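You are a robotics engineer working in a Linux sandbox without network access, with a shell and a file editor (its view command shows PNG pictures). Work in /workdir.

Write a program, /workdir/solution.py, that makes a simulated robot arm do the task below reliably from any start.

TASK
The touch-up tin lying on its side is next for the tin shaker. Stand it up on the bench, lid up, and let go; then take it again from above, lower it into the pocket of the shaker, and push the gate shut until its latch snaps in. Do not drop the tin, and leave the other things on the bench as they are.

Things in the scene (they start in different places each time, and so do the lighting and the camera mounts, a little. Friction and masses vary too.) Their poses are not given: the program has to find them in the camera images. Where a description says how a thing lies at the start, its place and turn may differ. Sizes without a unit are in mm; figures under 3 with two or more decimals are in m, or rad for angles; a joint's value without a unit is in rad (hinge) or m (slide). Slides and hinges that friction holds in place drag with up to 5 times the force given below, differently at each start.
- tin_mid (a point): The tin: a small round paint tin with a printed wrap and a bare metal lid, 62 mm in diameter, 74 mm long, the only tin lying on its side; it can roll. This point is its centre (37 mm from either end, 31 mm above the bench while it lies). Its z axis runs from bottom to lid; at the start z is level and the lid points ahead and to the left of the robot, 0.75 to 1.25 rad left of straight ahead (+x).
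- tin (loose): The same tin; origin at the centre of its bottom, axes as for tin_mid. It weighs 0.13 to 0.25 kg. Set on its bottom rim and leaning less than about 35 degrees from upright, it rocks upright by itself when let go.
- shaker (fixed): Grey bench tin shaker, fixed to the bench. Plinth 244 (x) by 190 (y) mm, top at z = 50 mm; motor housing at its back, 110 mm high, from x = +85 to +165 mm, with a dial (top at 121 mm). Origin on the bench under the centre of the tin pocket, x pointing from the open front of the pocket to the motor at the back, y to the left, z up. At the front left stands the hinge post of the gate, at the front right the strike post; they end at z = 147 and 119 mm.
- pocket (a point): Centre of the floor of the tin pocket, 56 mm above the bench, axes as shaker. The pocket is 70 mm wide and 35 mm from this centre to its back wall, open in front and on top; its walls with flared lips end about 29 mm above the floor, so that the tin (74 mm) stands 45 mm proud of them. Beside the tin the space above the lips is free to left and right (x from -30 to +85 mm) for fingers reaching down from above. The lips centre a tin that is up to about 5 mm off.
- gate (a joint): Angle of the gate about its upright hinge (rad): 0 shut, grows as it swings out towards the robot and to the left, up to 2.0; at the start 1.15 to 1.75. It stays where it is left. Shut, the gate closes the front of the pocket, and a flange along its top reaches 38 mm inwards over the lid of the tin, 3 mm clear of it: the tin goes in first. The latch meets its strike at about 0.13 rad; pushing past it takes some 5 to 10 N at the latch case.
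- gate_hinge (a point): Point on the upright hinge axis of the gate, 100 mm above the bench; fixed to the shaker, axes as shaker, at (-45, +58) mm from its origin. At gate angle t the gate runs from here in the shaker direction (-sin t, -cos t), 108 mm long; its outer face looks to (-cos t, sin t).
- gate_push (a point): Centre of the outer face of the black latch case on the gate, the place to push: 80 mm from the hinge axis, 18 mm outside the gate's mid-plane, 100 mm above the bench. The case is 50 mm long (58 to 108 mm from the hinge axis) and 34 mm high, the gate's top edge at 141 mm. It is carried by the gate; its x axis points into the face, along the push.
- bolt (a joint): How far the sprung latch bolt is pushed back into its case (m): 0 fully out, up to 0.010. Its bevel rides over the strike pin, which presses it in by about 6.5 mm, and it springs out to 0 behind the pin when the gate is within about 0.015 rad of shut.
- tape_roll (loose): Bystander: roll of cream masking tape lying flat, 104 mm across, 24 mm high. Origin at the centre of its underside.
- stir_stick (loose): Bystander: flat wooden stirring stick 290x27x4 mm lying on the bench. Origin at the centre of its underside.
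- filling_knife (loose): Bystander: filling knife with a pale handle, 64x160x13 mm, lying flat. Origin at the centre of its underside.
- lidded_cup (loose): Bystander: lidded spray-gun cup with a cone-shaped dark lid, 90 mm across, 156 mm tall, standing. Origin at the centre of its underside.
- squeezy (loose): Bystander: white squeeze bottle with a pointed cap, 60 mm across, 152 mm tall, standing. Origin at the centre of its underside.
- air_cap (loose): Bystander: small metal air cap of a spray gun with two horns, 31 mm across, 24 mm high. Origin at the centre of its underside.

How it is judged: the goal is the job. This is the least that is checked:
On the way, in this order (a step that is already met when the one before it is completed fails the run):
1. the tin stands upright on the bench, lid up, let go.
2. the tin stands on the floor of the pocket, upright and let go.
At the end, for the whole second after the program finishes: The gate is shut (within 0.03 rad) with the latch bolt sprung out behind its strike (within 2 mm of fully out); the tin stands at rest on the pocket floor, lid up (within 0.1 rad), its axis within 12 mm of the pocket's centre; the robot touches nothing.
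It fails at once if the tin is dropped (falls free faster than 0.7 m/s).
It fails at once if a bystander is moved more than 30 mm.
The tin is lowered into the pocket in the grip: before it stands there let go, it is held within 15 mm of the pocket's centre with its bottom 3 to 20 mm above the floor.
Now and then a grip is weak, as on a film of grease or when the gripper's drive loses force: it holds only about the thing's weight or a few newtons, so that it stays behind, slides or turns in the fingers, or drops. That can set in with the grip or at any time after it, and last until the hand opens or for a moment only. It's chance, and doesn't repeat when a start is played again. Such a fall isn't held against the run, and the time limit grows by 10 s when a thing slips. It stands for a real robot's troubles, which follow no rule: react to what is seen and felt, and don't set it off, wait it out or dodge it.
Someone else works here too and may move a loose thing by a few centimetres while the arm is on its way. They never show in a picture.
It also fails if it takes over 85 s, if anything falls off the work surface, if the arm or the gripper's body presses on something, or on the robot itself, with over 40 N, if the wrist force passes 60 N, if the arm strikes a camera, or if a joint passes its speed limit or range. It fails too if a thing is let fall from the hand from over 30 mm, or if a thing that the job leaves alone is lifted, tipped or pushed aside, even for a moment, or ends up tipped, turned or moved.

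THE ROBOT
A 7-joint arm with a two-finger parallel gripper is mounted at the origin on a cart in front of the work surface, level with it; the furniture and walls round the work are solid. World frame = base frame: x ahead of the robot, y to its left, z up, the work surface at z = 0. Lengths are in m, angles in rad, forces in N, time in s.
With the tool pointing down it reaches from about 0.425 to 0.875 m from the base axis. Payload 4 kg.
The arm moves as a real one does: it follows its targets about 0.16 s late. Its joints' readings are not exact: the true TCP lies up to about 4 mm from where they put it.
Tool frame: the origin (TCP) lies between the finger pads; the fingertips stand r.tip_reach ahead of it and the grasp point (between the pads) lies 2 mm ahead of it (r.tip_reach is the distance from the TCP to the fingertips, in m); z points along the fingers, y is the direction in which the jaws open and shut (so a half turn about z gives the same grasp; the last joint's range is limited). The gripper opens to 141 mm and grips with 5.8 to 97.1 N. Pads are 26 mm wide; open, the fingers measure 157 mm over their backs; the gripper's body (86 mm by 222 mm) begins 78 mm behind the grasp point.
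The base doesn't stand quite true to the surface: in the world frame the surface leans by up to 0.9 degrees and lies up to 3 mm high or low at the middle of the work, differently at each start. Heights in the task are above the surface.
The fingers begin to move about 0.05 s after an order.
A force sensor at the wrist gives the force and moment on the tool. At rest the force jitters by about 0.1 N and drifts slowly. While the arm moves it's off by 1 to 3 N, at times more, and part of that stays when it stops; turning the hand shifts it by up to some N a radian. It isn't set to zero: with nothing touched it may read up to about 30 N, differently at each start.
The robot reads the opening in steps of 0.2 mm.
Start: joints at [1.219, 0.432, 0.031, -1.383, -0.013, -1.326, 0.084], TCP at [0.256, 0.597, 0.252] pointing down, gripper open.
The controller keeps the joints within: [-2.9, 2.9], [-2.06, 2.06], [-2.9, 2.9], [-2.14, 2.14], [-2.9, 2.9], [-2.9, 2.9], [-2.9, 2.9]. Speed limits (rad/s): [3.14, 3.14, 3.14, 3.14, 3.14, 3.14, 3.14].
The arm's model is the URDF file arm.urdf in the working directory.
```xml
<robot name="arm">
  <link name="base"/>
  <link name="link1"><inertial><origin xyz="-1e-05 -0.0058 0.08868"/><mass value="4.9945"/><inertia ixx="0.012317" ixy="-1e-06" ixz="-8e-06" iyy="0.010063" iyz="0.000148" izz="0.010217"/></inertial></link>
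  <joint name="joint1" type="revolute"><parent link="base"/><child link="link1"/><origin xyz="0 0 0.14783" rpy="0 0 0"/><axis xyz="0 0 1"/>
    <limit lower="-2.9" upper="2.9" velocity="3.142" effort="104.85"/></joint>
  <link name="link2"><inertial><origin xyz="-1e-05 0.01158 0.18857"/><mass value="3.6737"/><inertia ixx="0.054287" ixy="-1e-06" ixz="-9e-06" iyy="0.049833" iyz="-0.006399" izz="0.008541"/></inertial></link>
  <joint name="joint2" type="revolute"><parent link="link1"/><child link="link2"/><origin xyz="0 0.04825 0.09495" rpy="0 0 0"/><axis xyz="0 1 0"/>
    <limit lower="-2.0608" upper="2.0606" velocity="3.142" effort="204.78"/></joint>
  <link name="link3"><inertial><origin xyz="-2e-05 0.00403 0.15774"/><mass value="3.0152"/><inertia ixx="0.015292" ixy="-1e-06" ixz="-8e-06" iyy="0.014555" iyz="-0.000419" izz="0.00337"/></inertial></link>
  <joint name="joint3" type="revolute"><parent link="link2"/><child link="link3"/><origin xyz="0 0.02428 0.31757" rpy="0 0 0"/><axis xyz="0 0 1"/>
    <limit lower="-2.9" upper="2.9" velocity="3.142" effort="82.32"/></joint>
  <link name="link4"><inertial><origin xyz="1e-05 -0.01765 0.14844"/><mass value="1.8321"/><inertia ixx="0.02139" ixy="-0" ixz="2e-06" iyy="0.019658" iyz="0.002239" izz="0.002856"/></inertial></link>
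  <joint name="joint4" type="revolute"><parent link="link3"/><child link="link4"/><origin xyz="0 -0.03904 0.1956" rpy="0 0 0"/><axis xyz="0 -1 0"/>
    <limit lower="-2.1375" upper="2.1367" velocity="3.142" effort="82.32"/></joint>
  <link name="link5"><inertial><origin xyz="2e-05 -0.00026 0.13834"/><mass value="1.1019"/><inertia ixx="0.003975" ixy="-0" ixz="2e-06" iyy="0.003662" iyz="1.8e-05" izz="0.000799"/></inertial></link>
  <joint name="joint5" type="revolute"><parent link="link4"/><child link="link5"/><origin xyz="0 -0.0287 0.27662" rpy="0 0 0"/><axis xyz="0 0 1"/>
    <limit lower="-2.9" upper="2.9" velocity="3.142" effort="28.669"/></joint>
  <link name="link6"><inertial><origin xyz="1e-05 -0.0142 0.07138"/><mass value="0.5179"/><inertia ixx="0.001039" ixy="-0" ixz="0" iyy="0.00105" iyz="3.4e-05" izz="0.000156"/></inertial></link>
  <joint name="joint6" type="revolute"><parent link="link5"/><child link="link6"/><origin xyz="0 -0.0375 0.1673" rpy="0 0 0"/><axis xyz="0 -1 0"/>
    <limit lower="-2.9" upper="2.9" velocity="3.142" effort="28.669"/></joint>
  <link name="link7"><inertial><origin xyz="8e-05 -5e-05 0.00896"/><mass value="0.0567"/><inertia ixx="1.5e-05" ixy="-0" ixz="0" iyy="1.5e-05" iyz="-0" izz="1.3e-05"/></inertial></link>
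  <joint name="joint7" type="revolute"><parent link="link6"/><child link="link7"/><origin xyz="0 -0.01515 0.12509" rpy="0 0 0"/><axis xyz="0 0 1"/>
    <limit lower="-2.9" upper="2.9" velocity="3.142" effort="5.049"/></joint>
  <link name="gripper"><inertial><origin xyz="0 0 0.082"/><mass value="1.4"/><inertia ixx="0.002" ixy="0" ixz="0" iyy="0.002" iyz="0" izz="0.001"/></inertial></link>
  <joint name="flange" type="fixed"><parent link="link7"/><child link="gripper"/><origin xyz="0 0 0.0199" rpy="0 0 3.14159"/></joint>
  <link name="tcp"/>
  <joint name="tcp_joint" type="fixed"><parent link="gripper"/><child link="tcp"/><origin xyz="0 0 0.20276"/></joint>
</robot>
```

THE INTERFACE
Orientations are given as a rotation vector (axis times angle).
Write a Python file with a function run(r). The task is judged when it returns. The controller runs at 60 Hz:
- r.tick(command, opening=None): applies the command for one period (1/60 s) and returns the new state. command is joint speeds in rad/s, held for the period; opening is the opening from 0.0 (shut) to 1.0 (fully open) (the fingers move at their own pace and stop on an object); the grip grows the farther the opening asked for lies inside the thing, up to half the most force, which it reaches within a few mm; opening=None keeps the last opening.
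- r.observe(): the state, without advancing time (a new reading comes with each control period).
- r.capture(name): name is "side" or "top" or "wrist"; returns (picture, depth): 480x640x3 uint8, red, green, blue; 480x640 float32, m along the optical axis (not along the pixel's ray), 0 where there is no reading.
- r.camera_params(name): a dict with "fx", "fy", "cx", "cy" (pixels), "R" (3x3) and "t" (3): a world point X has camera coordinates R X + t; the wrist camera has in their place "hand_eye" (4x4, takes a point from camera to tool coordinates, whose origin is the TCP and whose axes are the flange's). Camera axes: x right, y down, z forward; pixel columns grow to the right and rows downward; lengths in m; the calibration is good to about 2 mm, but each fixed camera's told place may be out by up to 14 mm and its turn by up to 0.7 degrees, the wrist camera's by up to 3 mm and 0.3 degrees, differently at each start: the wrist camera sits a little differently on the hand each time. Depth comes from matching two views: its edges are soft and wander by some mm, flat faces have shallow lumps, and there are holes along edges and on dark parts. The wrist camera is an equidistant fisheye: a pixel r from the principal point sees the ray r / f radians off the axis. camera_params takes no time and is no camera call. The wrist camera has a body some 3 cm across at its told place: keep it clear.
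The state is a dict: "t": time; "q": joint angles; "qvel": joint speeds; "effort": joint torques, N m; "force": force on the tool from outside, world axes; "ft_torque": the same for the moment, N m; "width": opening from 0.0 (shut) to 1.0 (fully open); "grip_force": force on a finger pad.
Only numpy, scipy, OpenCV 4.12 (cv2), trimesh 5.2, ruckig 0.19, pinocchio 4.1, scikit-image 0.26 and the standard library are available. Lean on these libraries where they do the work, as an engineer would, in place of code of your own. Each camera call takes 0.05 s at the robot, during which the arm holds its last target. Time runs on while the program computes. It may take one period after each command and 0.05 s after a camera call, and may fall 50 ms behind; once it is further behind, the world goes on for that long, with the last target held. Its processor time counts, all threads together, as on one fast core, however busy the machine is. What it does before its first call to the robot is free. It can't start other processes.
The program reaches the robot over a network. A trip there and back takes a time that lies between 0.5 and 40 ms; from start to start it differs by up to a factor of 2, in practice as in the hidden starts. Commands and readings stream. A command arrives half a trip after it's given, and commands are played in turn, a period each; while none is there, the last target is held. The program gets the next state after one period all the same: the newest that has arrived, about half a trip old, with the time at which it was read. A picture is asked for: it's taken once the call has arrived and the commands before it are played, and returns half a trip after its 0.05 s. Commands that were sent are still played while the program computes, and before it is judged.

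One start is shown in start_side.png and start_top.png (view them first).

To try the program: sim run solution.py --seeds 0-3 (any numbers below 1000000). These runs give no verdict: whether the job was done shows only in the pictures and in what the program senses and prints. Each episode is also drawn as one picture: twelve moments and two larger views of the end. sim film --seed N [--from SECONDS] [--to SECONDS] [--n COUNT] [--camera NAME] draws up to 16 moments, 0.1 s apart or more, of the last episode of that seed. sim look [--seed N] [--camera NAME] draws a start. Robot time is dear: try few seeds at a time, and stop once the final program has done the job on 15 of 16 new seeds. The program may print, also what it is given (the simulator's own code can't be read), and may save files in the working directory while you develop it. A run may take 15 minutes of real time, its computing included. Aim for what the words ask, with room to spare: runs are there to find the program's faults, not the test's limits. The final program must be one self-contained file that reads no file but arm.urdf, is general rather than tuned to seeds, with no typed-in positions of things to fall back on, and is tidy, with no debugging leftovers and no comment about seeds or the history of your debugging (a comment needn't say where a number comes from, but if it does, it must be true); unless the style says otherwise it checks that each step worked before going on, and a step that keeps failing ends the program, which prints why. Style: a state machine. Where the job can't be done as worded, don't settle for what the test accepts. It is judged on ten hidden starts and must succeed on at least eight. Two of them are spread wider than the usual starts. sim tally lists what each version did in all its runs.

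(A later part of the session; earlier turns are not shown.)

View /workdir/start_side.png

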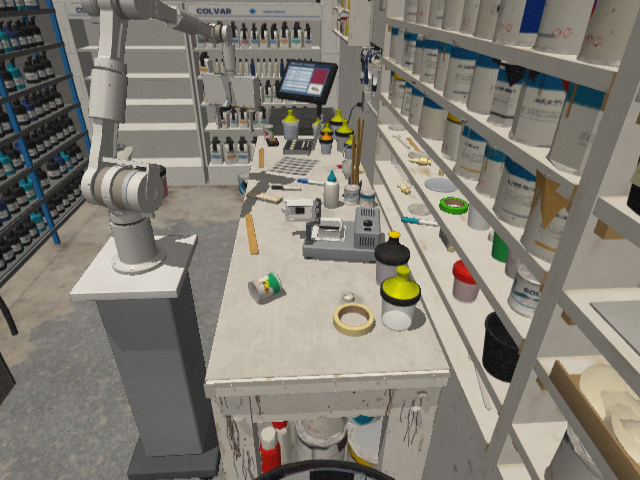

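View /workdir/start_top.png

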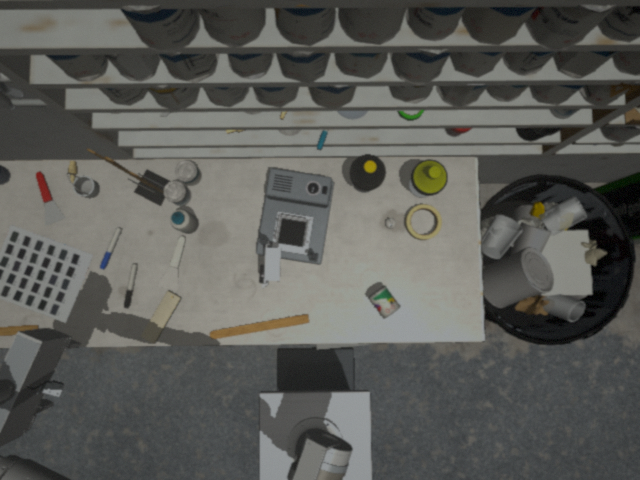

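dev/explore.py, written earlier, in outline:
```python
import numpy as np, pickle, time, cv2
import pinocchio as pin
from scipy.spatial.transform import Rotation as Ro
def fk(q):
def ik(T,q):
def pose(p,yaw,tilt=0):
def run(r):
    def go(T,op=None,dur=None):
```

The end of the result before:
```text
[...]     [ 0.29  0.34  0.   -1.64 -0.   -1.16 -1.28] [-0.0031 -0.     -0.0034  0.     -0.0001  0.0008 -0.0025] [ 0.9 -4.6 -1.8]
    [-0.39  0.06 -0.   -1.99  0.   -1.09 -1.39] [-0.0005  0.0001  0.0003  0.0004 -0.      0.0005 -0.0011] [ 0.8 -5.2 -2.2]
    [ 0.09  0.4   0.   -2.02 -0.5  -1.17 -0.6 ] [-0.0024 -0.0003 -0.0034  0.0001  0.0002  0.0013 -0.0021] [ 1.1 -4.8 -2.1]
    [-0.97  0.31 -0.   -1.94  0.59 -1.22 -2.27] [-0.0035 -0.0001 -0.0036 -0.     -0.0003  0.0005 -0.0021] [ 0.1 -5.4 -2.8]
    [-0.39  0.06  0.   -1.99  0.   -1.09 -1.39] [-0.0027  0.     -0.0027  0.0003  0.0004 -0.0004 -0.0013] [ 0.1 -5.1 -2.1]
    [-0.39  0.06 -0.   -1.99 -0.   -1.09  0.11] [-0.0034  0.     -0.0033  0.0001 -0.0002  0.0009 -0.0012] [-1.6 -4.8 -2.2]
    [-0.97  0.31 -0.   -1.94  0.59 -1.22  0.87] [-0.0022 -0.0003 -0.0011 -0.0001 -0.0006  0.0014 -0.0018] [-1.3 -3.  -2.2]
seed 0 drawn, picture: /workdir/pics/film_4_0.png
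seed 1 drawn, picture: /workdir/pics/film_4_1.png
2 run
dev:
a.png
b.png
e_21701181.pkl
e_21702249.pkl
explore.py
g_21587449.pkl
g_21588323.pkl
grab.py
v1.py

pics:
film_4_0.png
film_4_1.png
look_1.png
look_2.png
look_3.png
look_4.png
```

```bash
cd /workdir; cat > dev/v2.py <<'E'
import numpy as np,pickle,glob,cv2,sys
sys.path.insert(0,'dev');from explore import fk
for j,f in enumerate(sorted(glob.glob('dev/e_*.pkl'))):
    caps,log=pickle.load(open(f,'rb'));outs=[]
    F=np.array([s['force'] for _,s in log]);k=np.linalg.norm(F-F[0],axis=1);print(k.max(),log[k.argmax()][1]['t'])
    for n,(im,z),p,s in caps:
        if n!='wrist':continue
        v,u=np.mgrid[:480,:640];x=(u-p['cx'])/p['fx'];y=(v-p['cy'])/p['fy'];th=np.hypot(x,y);k=np.tan(th)/th
        T=fk(s['q'])@p['hand_eye'];W=np.stack([x*k*z,y*k*z,z],-1)@T[:3,:3].T+T[:3,3]
        c=cv2.applyColorMap(np.clip((W[...,2]+.02)/.2*255,0,255).astype('u1'),cv2.COLORMAP_TURBO);c[z==0]=0
        outs.append(np.hstack([im[:390,:,::-1],c[:390]]))
    cv2.imwrite(f'dev/a{j}.png',np.vstack(outs[:4]));cv2.imwrite(f'dev/b{j}.png',np.vstack(outs[4:]))
E
python dev/v2.py
```

View /workdir/dev/a0.png

View /workdir/dev/b0.png

View /workdir/pics/film_4_1.png

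```text
7.864947414777122 15.6833
13.859324202954063 13.2
```

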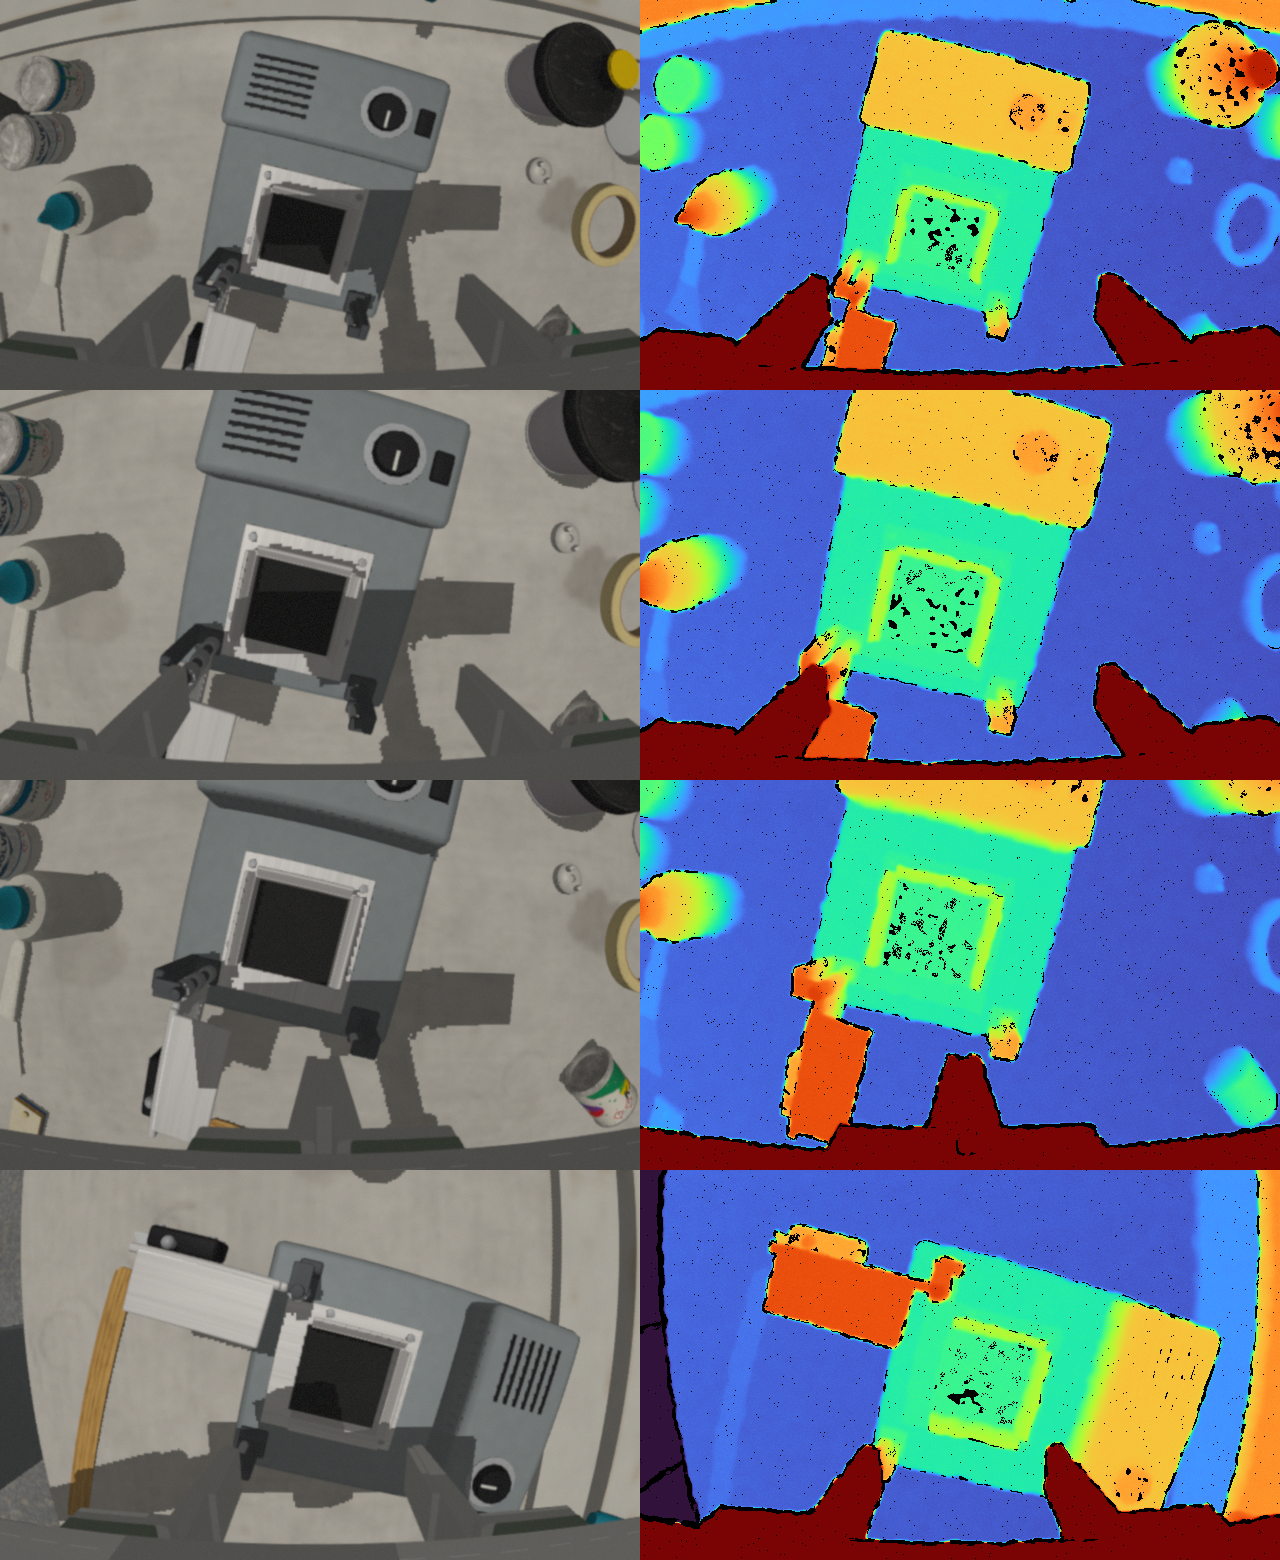

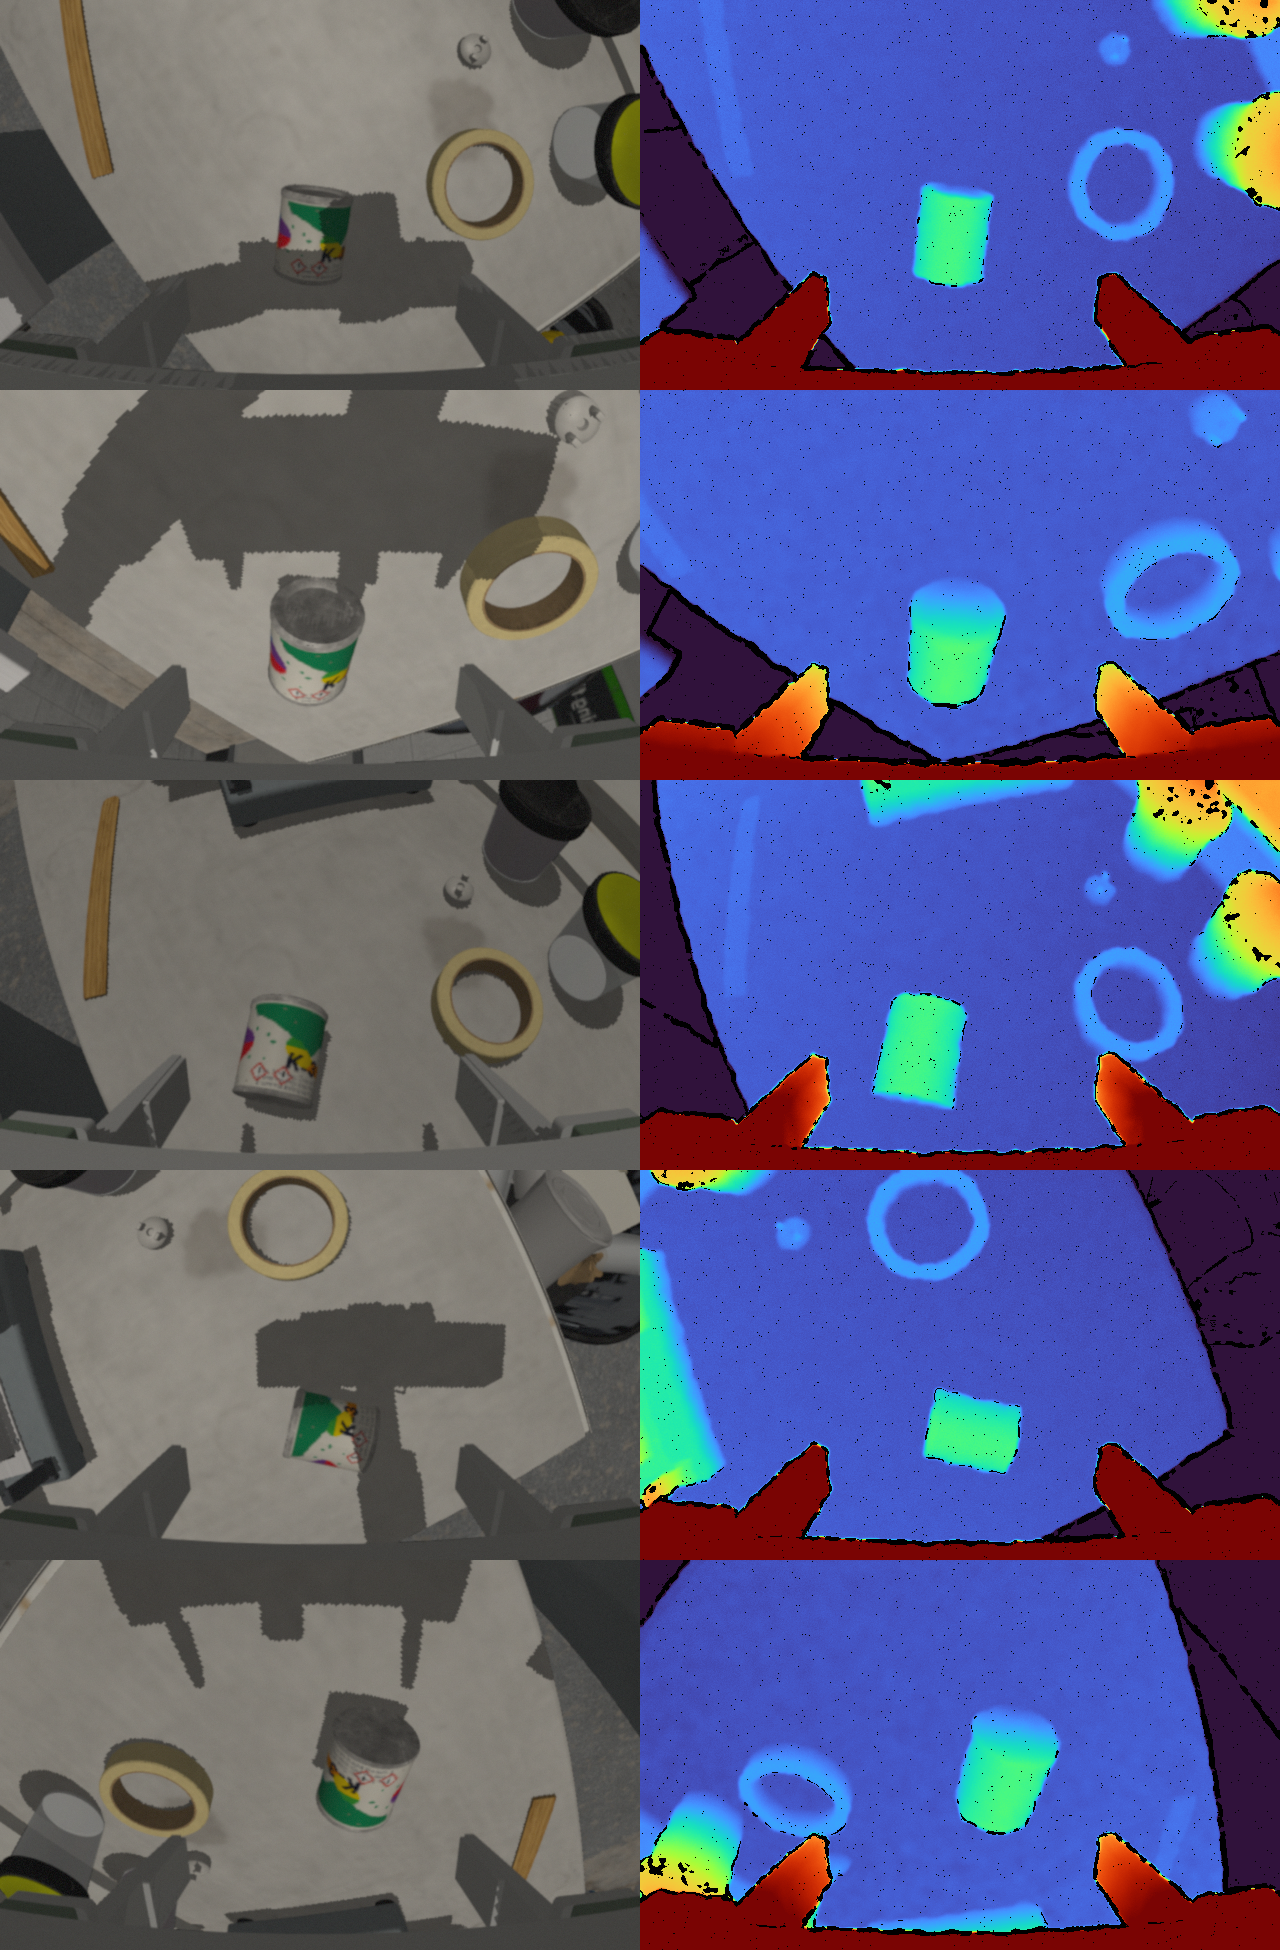

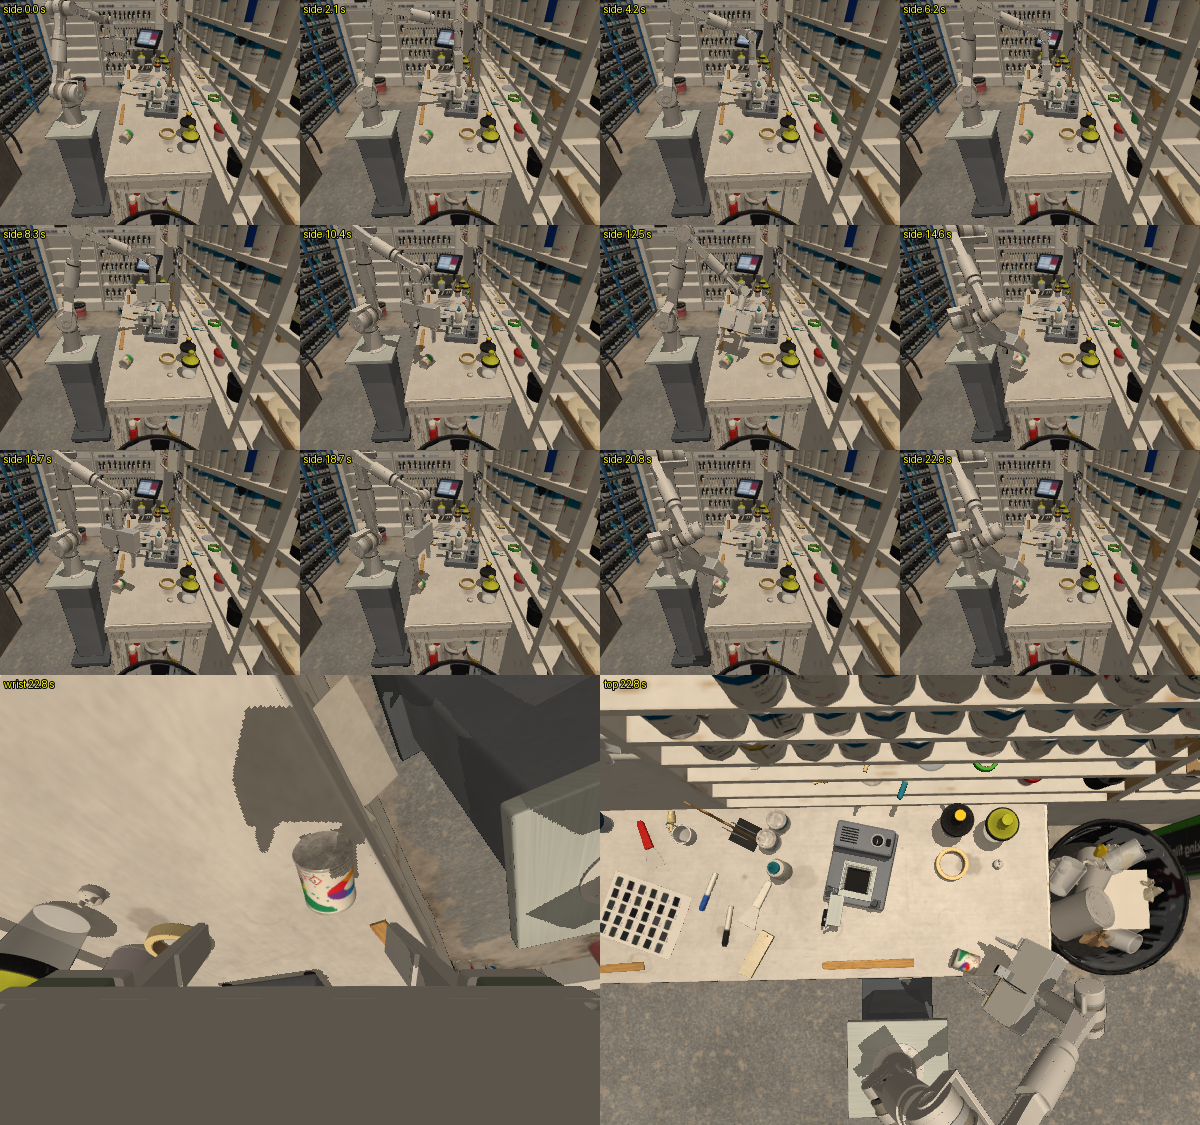

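```bash
cd /workdir; cat > dev/v3.py <<'E'
import numpy as np,pickle,glob,cv2,sys
sys.path.insert(0,'dev');from explore import fk
from scipy.optimize import least_squares
def cloud(c):
    n,(im,z),p,s=c
    v,u=np.mgrid[:480,:640];x=(u-p['cx'])/p['fx'];y=(v-p['cy'])/p['fy'];th=np.hypot(x,y);k=np.tan(th)/th
    P=np.stack([x*k*z,y*k*z,z],-1)[z>0];H=p['hand_eye'];Pt=P@H[:3,:3].T+H[:3,3];T=fk(s['q'])
    return Pt@T[:3,:3].T+T[:3,3],Pt,im[z>0]
def plane(W):
    k=(abs(W[:,2])<.015)&(W[:,0]>.3)&(W[:,0]<.75);Q=W[k][::7];A=np.c_[Q[:,:2]-[.5,0],np.ones(len(Q))];w=np.ones(len(Q),bool)
    for t in(.006,.003,.002,.0015):
        c=np.linalg.lstsq(A[w],Q[w,2],rcond=None)[0];e=Q[:,2]-A@c;w=abs(e)<t
    return c,e[w].std(),w.mean()
if __name__=='__main__':
  rows=[];tex=[]
  for j,f in enumerate(sorted(glob.glob('dev/e_*.pkl'))):
    caps,log=pickle.load(open(f,'rb'));wc=[c for c in caps if c[0]=='wrist'];outs=[]
    for i,c in enumerate(wc):
        W,Pt,col=cloud(c);pl,sd,fr=plane(W);print(j,i,np.round(pl*1000,1),round(sd*1000,2),round(fr,2),end=' ')
        W[:,2]-=(W[:,:2]-[.5,0])@pl[:2]+pl[2]
        if i<4:
            k=(abs(W[:,2]-.11)<.005)&(W[:,0]>.6)&(W[:,0]<.8)&(W[:,1]>-.09)&(W[:,1]<.22)&(Pt[:,2]>.03)
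            k2=(abs(W[:,2]-.05)<.005)&(W[:,0]>.4)&(W[:,0]<.8)&(W[:,1]>-.09)&(W[:,1]<.22)&(Pt[:,2]>.03)
            print(np.median(W[k,2]),np.median(W[k2,2]),cv2.minAreaRect((W[k|k2,:2]*1000).astype('f4')))
            k=Pt[:,2]>.03;Q=W[k];o=np.argsort(Q[:,2]);Q=Q[o];cc=col[k][o]
            u=((.24-Q[:,1])*1500).astype(int);v=((.8-Q[:,0])*1500).astype(int);ok=(u>=0)&(u<480)&(v>=0)&(v<630)
            h=np.zeros((630,480),'u1');h[v[ok],u[ok]]=np.clip(Q[ok,2]/.16*255,1,255);hh=cv2.applyColorMap(h,cv2.COLORMAP_TURBO);hh[h==0]=0;outs.append(hh)
        else:
            k=(W[:,2]>.012)&(W[:,2]<.07)&(np.hypot(*(W[:,:2]-[[.46,-.25],[.375,-.2]][j]).T)<.075);Q=W[k]
            def res(x):
                a=np.array([np.cos(x[3]),np.sin(x[3]),0]);d=Q-x[:3];s=d@a;r=np.linalg.norm(d-s[:,None]*a,axis=1)
                e=np.c_[r-x[4],abs(s)-x[5]];return np.linalg.norm(np.maximum(e,0),axis=1)+np.minimum(e.max(1),0)
            x=least_squares(res,[*Q[:,:2].mean(0),.031,1,.031,.037],loss='cauchy',f_scale=.001).x;a=np.array([np.cos(x[3]),np.sin(x[3]),0]);d=Q-x[:3];s=d@a
            print(np.round(x,4),np.percentile(s,[.5,99.5]).round(4),np.percentile(abs(res(x)),[50,90]).round(4))
    rows.append(np.hstack(outs))
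    if j==0:
      for i in (0,2):
        W,Pt,col=cloud(wc[i]);k=(Pt[:,2]<.03)&(Pt[:,2]>-.13)&(Pt[:,1]>0)&(abs(Pt[:,0])<.06);print('w',wc[i][3]['width'])
        for z in np.arange(-.1,.02,.008):
            q=Pt[k&(abs(Pt[:,2]-z)<.003)]
            if len(q)>3:print(round(z,3),np.percentile(q[:,0],[2,98]).round(4),np.percentile(q[:,1],[2,98]).round(4))
  cv2.imwrite('dev/a.png',np.vstack(rows))
E
python dev/v3.py
```

View /workdir/dev/a.png

View /workdir/dev/b1.png

```text
0 0 [-4.3  9.2  1. ] 0.72 0.83 0.1104050542053927 0.05054461894273479 ((624.7120971679688, 45.99040222167969), (307.55670166015625, 328.0009460449219), 75.88858032226562)
0 1 [-4.6  9.2  1.1] 0.69 0.86 0.1105140725756688 0.05049916290034158 ((631.0352783203125, 66.81436157226562), (326.6224060058594, 298.4308776855469), 0.4486747086048126)
0 2 [-4.7  9.3  0.9] 0.69 0.87 0.11032456681358371 0.0505041162004602 ((590.5550537109375, 87.6744155883789), (208.89036560058594, 382.7460632324219), 73.52922058105469)
0 3 [-8.1  4.2  1.8] 0.7 0.85 0.11059877695980186 0.05055111559258123 ((596.3642578125, 41.152862548828125), (267.3397521972656, 362.1101379394531), 76.37670135498047)
0 4 [-9.9  8.4  0.5] 0.7 0.86 [ 0.4612 -0.2556  0.0313  0.8783  0.0298  0.0401] [-0.0471  0.0431] [0.0005 0.0016]
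0 5 [-6.2  4.6  2.2] 0.66 0.9 [ 0.4624 -0.2567  0.0309  0.8683  0.0302  0.0394] [-0.0471  0.0423] [0.0006 0.0018]
0 6 [-11.4  11.8   0.9] 0.67 0.87 [ 0.4449 -0.2401  0.0316  0.8391  0.0296  0.0401] [-0.0409  0.0446] [0.0005 0.0014]
0 7 [-4.7 11.   1.2] 0.7 0.89 [ 0.4387 -0.2447  0.0312  0.8326  0.03    0.0377] [-0.0442  0.0391] [0.0005 0.0015]
0 8 [-4.9 10.6  2.1] 0.68 0.88 [ 0.4493 -0.2309  0.0309  0.8361  0.03    0.0474] [-0.0488  0.0424] [0.0004 0.0011]
w 1.0006831767719897
-0.1 [0.0247 0.0265] [0.0012 0.0911]
-0.092 [0.0221 0.0258] [0.0028 0.0993]
-0.084 [0.0183 0.024 ] [0.013  0.1061]
-0.076 [0.0123 0.0235] [0.0033 0.113 ]
-0.068 [0.0066 0.0191] [0.0137 0.1124]
-0.06 [0.0025 0.0139] [0.0284 0.1025]
-0.052 [-0.0021  0.0127] [0.0516 0.1055]
-0.044 [-0.0069  0.0123] [0.0719 0.1066]
-0.036 [-0.01    0.0121] [0.0715 0.09  ]
-0.028 [-0.0163  0.0117] [0.0715 0.0896]
-0.02 [-0.0127  0.0123] [0.0716 0.0909]
-0.012 [-0.0153  0.0122] [0.0711 0.0929]
-0.004 [-0.0155  0.0119] [0.0709 0.0866]
0.004 [-0.0229  0.0116] [0.0713 0.0981]
0.012 [-0.0399  0.0111] [0.0388 0.0983]
w 0.003074295473953885
-0.1 [0.0246 0.0264] [0.0012 0.0908]
-0.092 [0.0222 0.0257] [0.0023 0.0951]
-0.084 [0.019  0.0239] [0.0057 0.0769]
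-0.076 [0.0121 0.0234] [0.0049 0.1045]
-0.068 [0.0068 0.0194] [0.0035 0.1105]
-0.06 [0.0017 0.0153] [0.0031 0.0977]
-0.052 [-0.0022  0.0124] [0.0044 0.0928]
-0.044 [-0.0078  0.0123] [0.    0.017]
-0.036 [-0.0056  0.0125] [0.     0.0137]
-0.028 [0.0021 0.0124] [0.0004 0.0152]
-0.02 [0.0008 0.0123] [0.0004 0.015 ]
-0.012 [-0.0027  0.0119] [0.0004 0.0157]
-0.004 [0.0021 0.0124] [0.0005 0.0131]
0.004 [0.0092 0.0121] [0.0004 0.0109]
0.012 [-0.007   0.0116] [0.0009 0.0152]
1 0 [-16.7  -3.6   0.4] 0.73 0.82 0.10998261323333886 0.05032661836465497 ((593.0518188476562, 70.19973754882812), (276.149658203125, 345.2044677734375), 80.3035888671875)
1 1 [-16.7  -3.2   0.3] 0.7 0.85 0.11001138166543173 0.050242620000440774 ((605.9774169921875, 97.4115982055664), (228.4266815185547, 324.07135009765625), 85.12785339355469)
1 2 [-16.8  -3.2   0. ] 0.69 0.85 0.10969434111083957 0.05022523591160863 ((564.1433715820312, 101.76923370361328), (233.36874389648438, 315.51141357421875), 86.83832550048828)
1 3 [-16.7  -5.4   0.5] 0.7 0.84 0.11004976994803313 0.050316417614498954 ((604.0029296875, 100.41972351074219), (232.97265625, 390.31488037109375), 88.98097229003906)
1 4 [-19.5  -2.2  -1.5] 0.69 0.86 [ 0.3774 -0.2248  0.0309  1.0763  0.0299  0.0376] [-0.0447  0.0391] [0.0006 0.0015]
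1 5 [-16.5  -6.   -0.1] 0.65 0.89 [ 0.3782 -0.2275  0.0311  1.1009  0.0297  0.0391] [-0.0383  0.0421] [0.0006 0.0018]
1 6 [-21.    2.   -0.9] 0.67 0.87 [ 0.3341 -0.2118  0.0317  1.2018  0.0293  0.0374] [-0.0378  0.05  ] [0.0005 0.0013]
1 7 [-18.7  -0.1  -1. ] 0.69 0.89 [ 0.334  -0.2139  0.0311  1.189   0.0297  0.0371] [-0.038   0.0406] [0.0005 0.0013]
1 8 [-18.7   3.1   0.2] 0.68 0.9 [ 0.3413 -0.1992  0.0314  1.2066  0.0295  0.0522] [-0.0532  0.0523] [0.0004 0.001 ]
```

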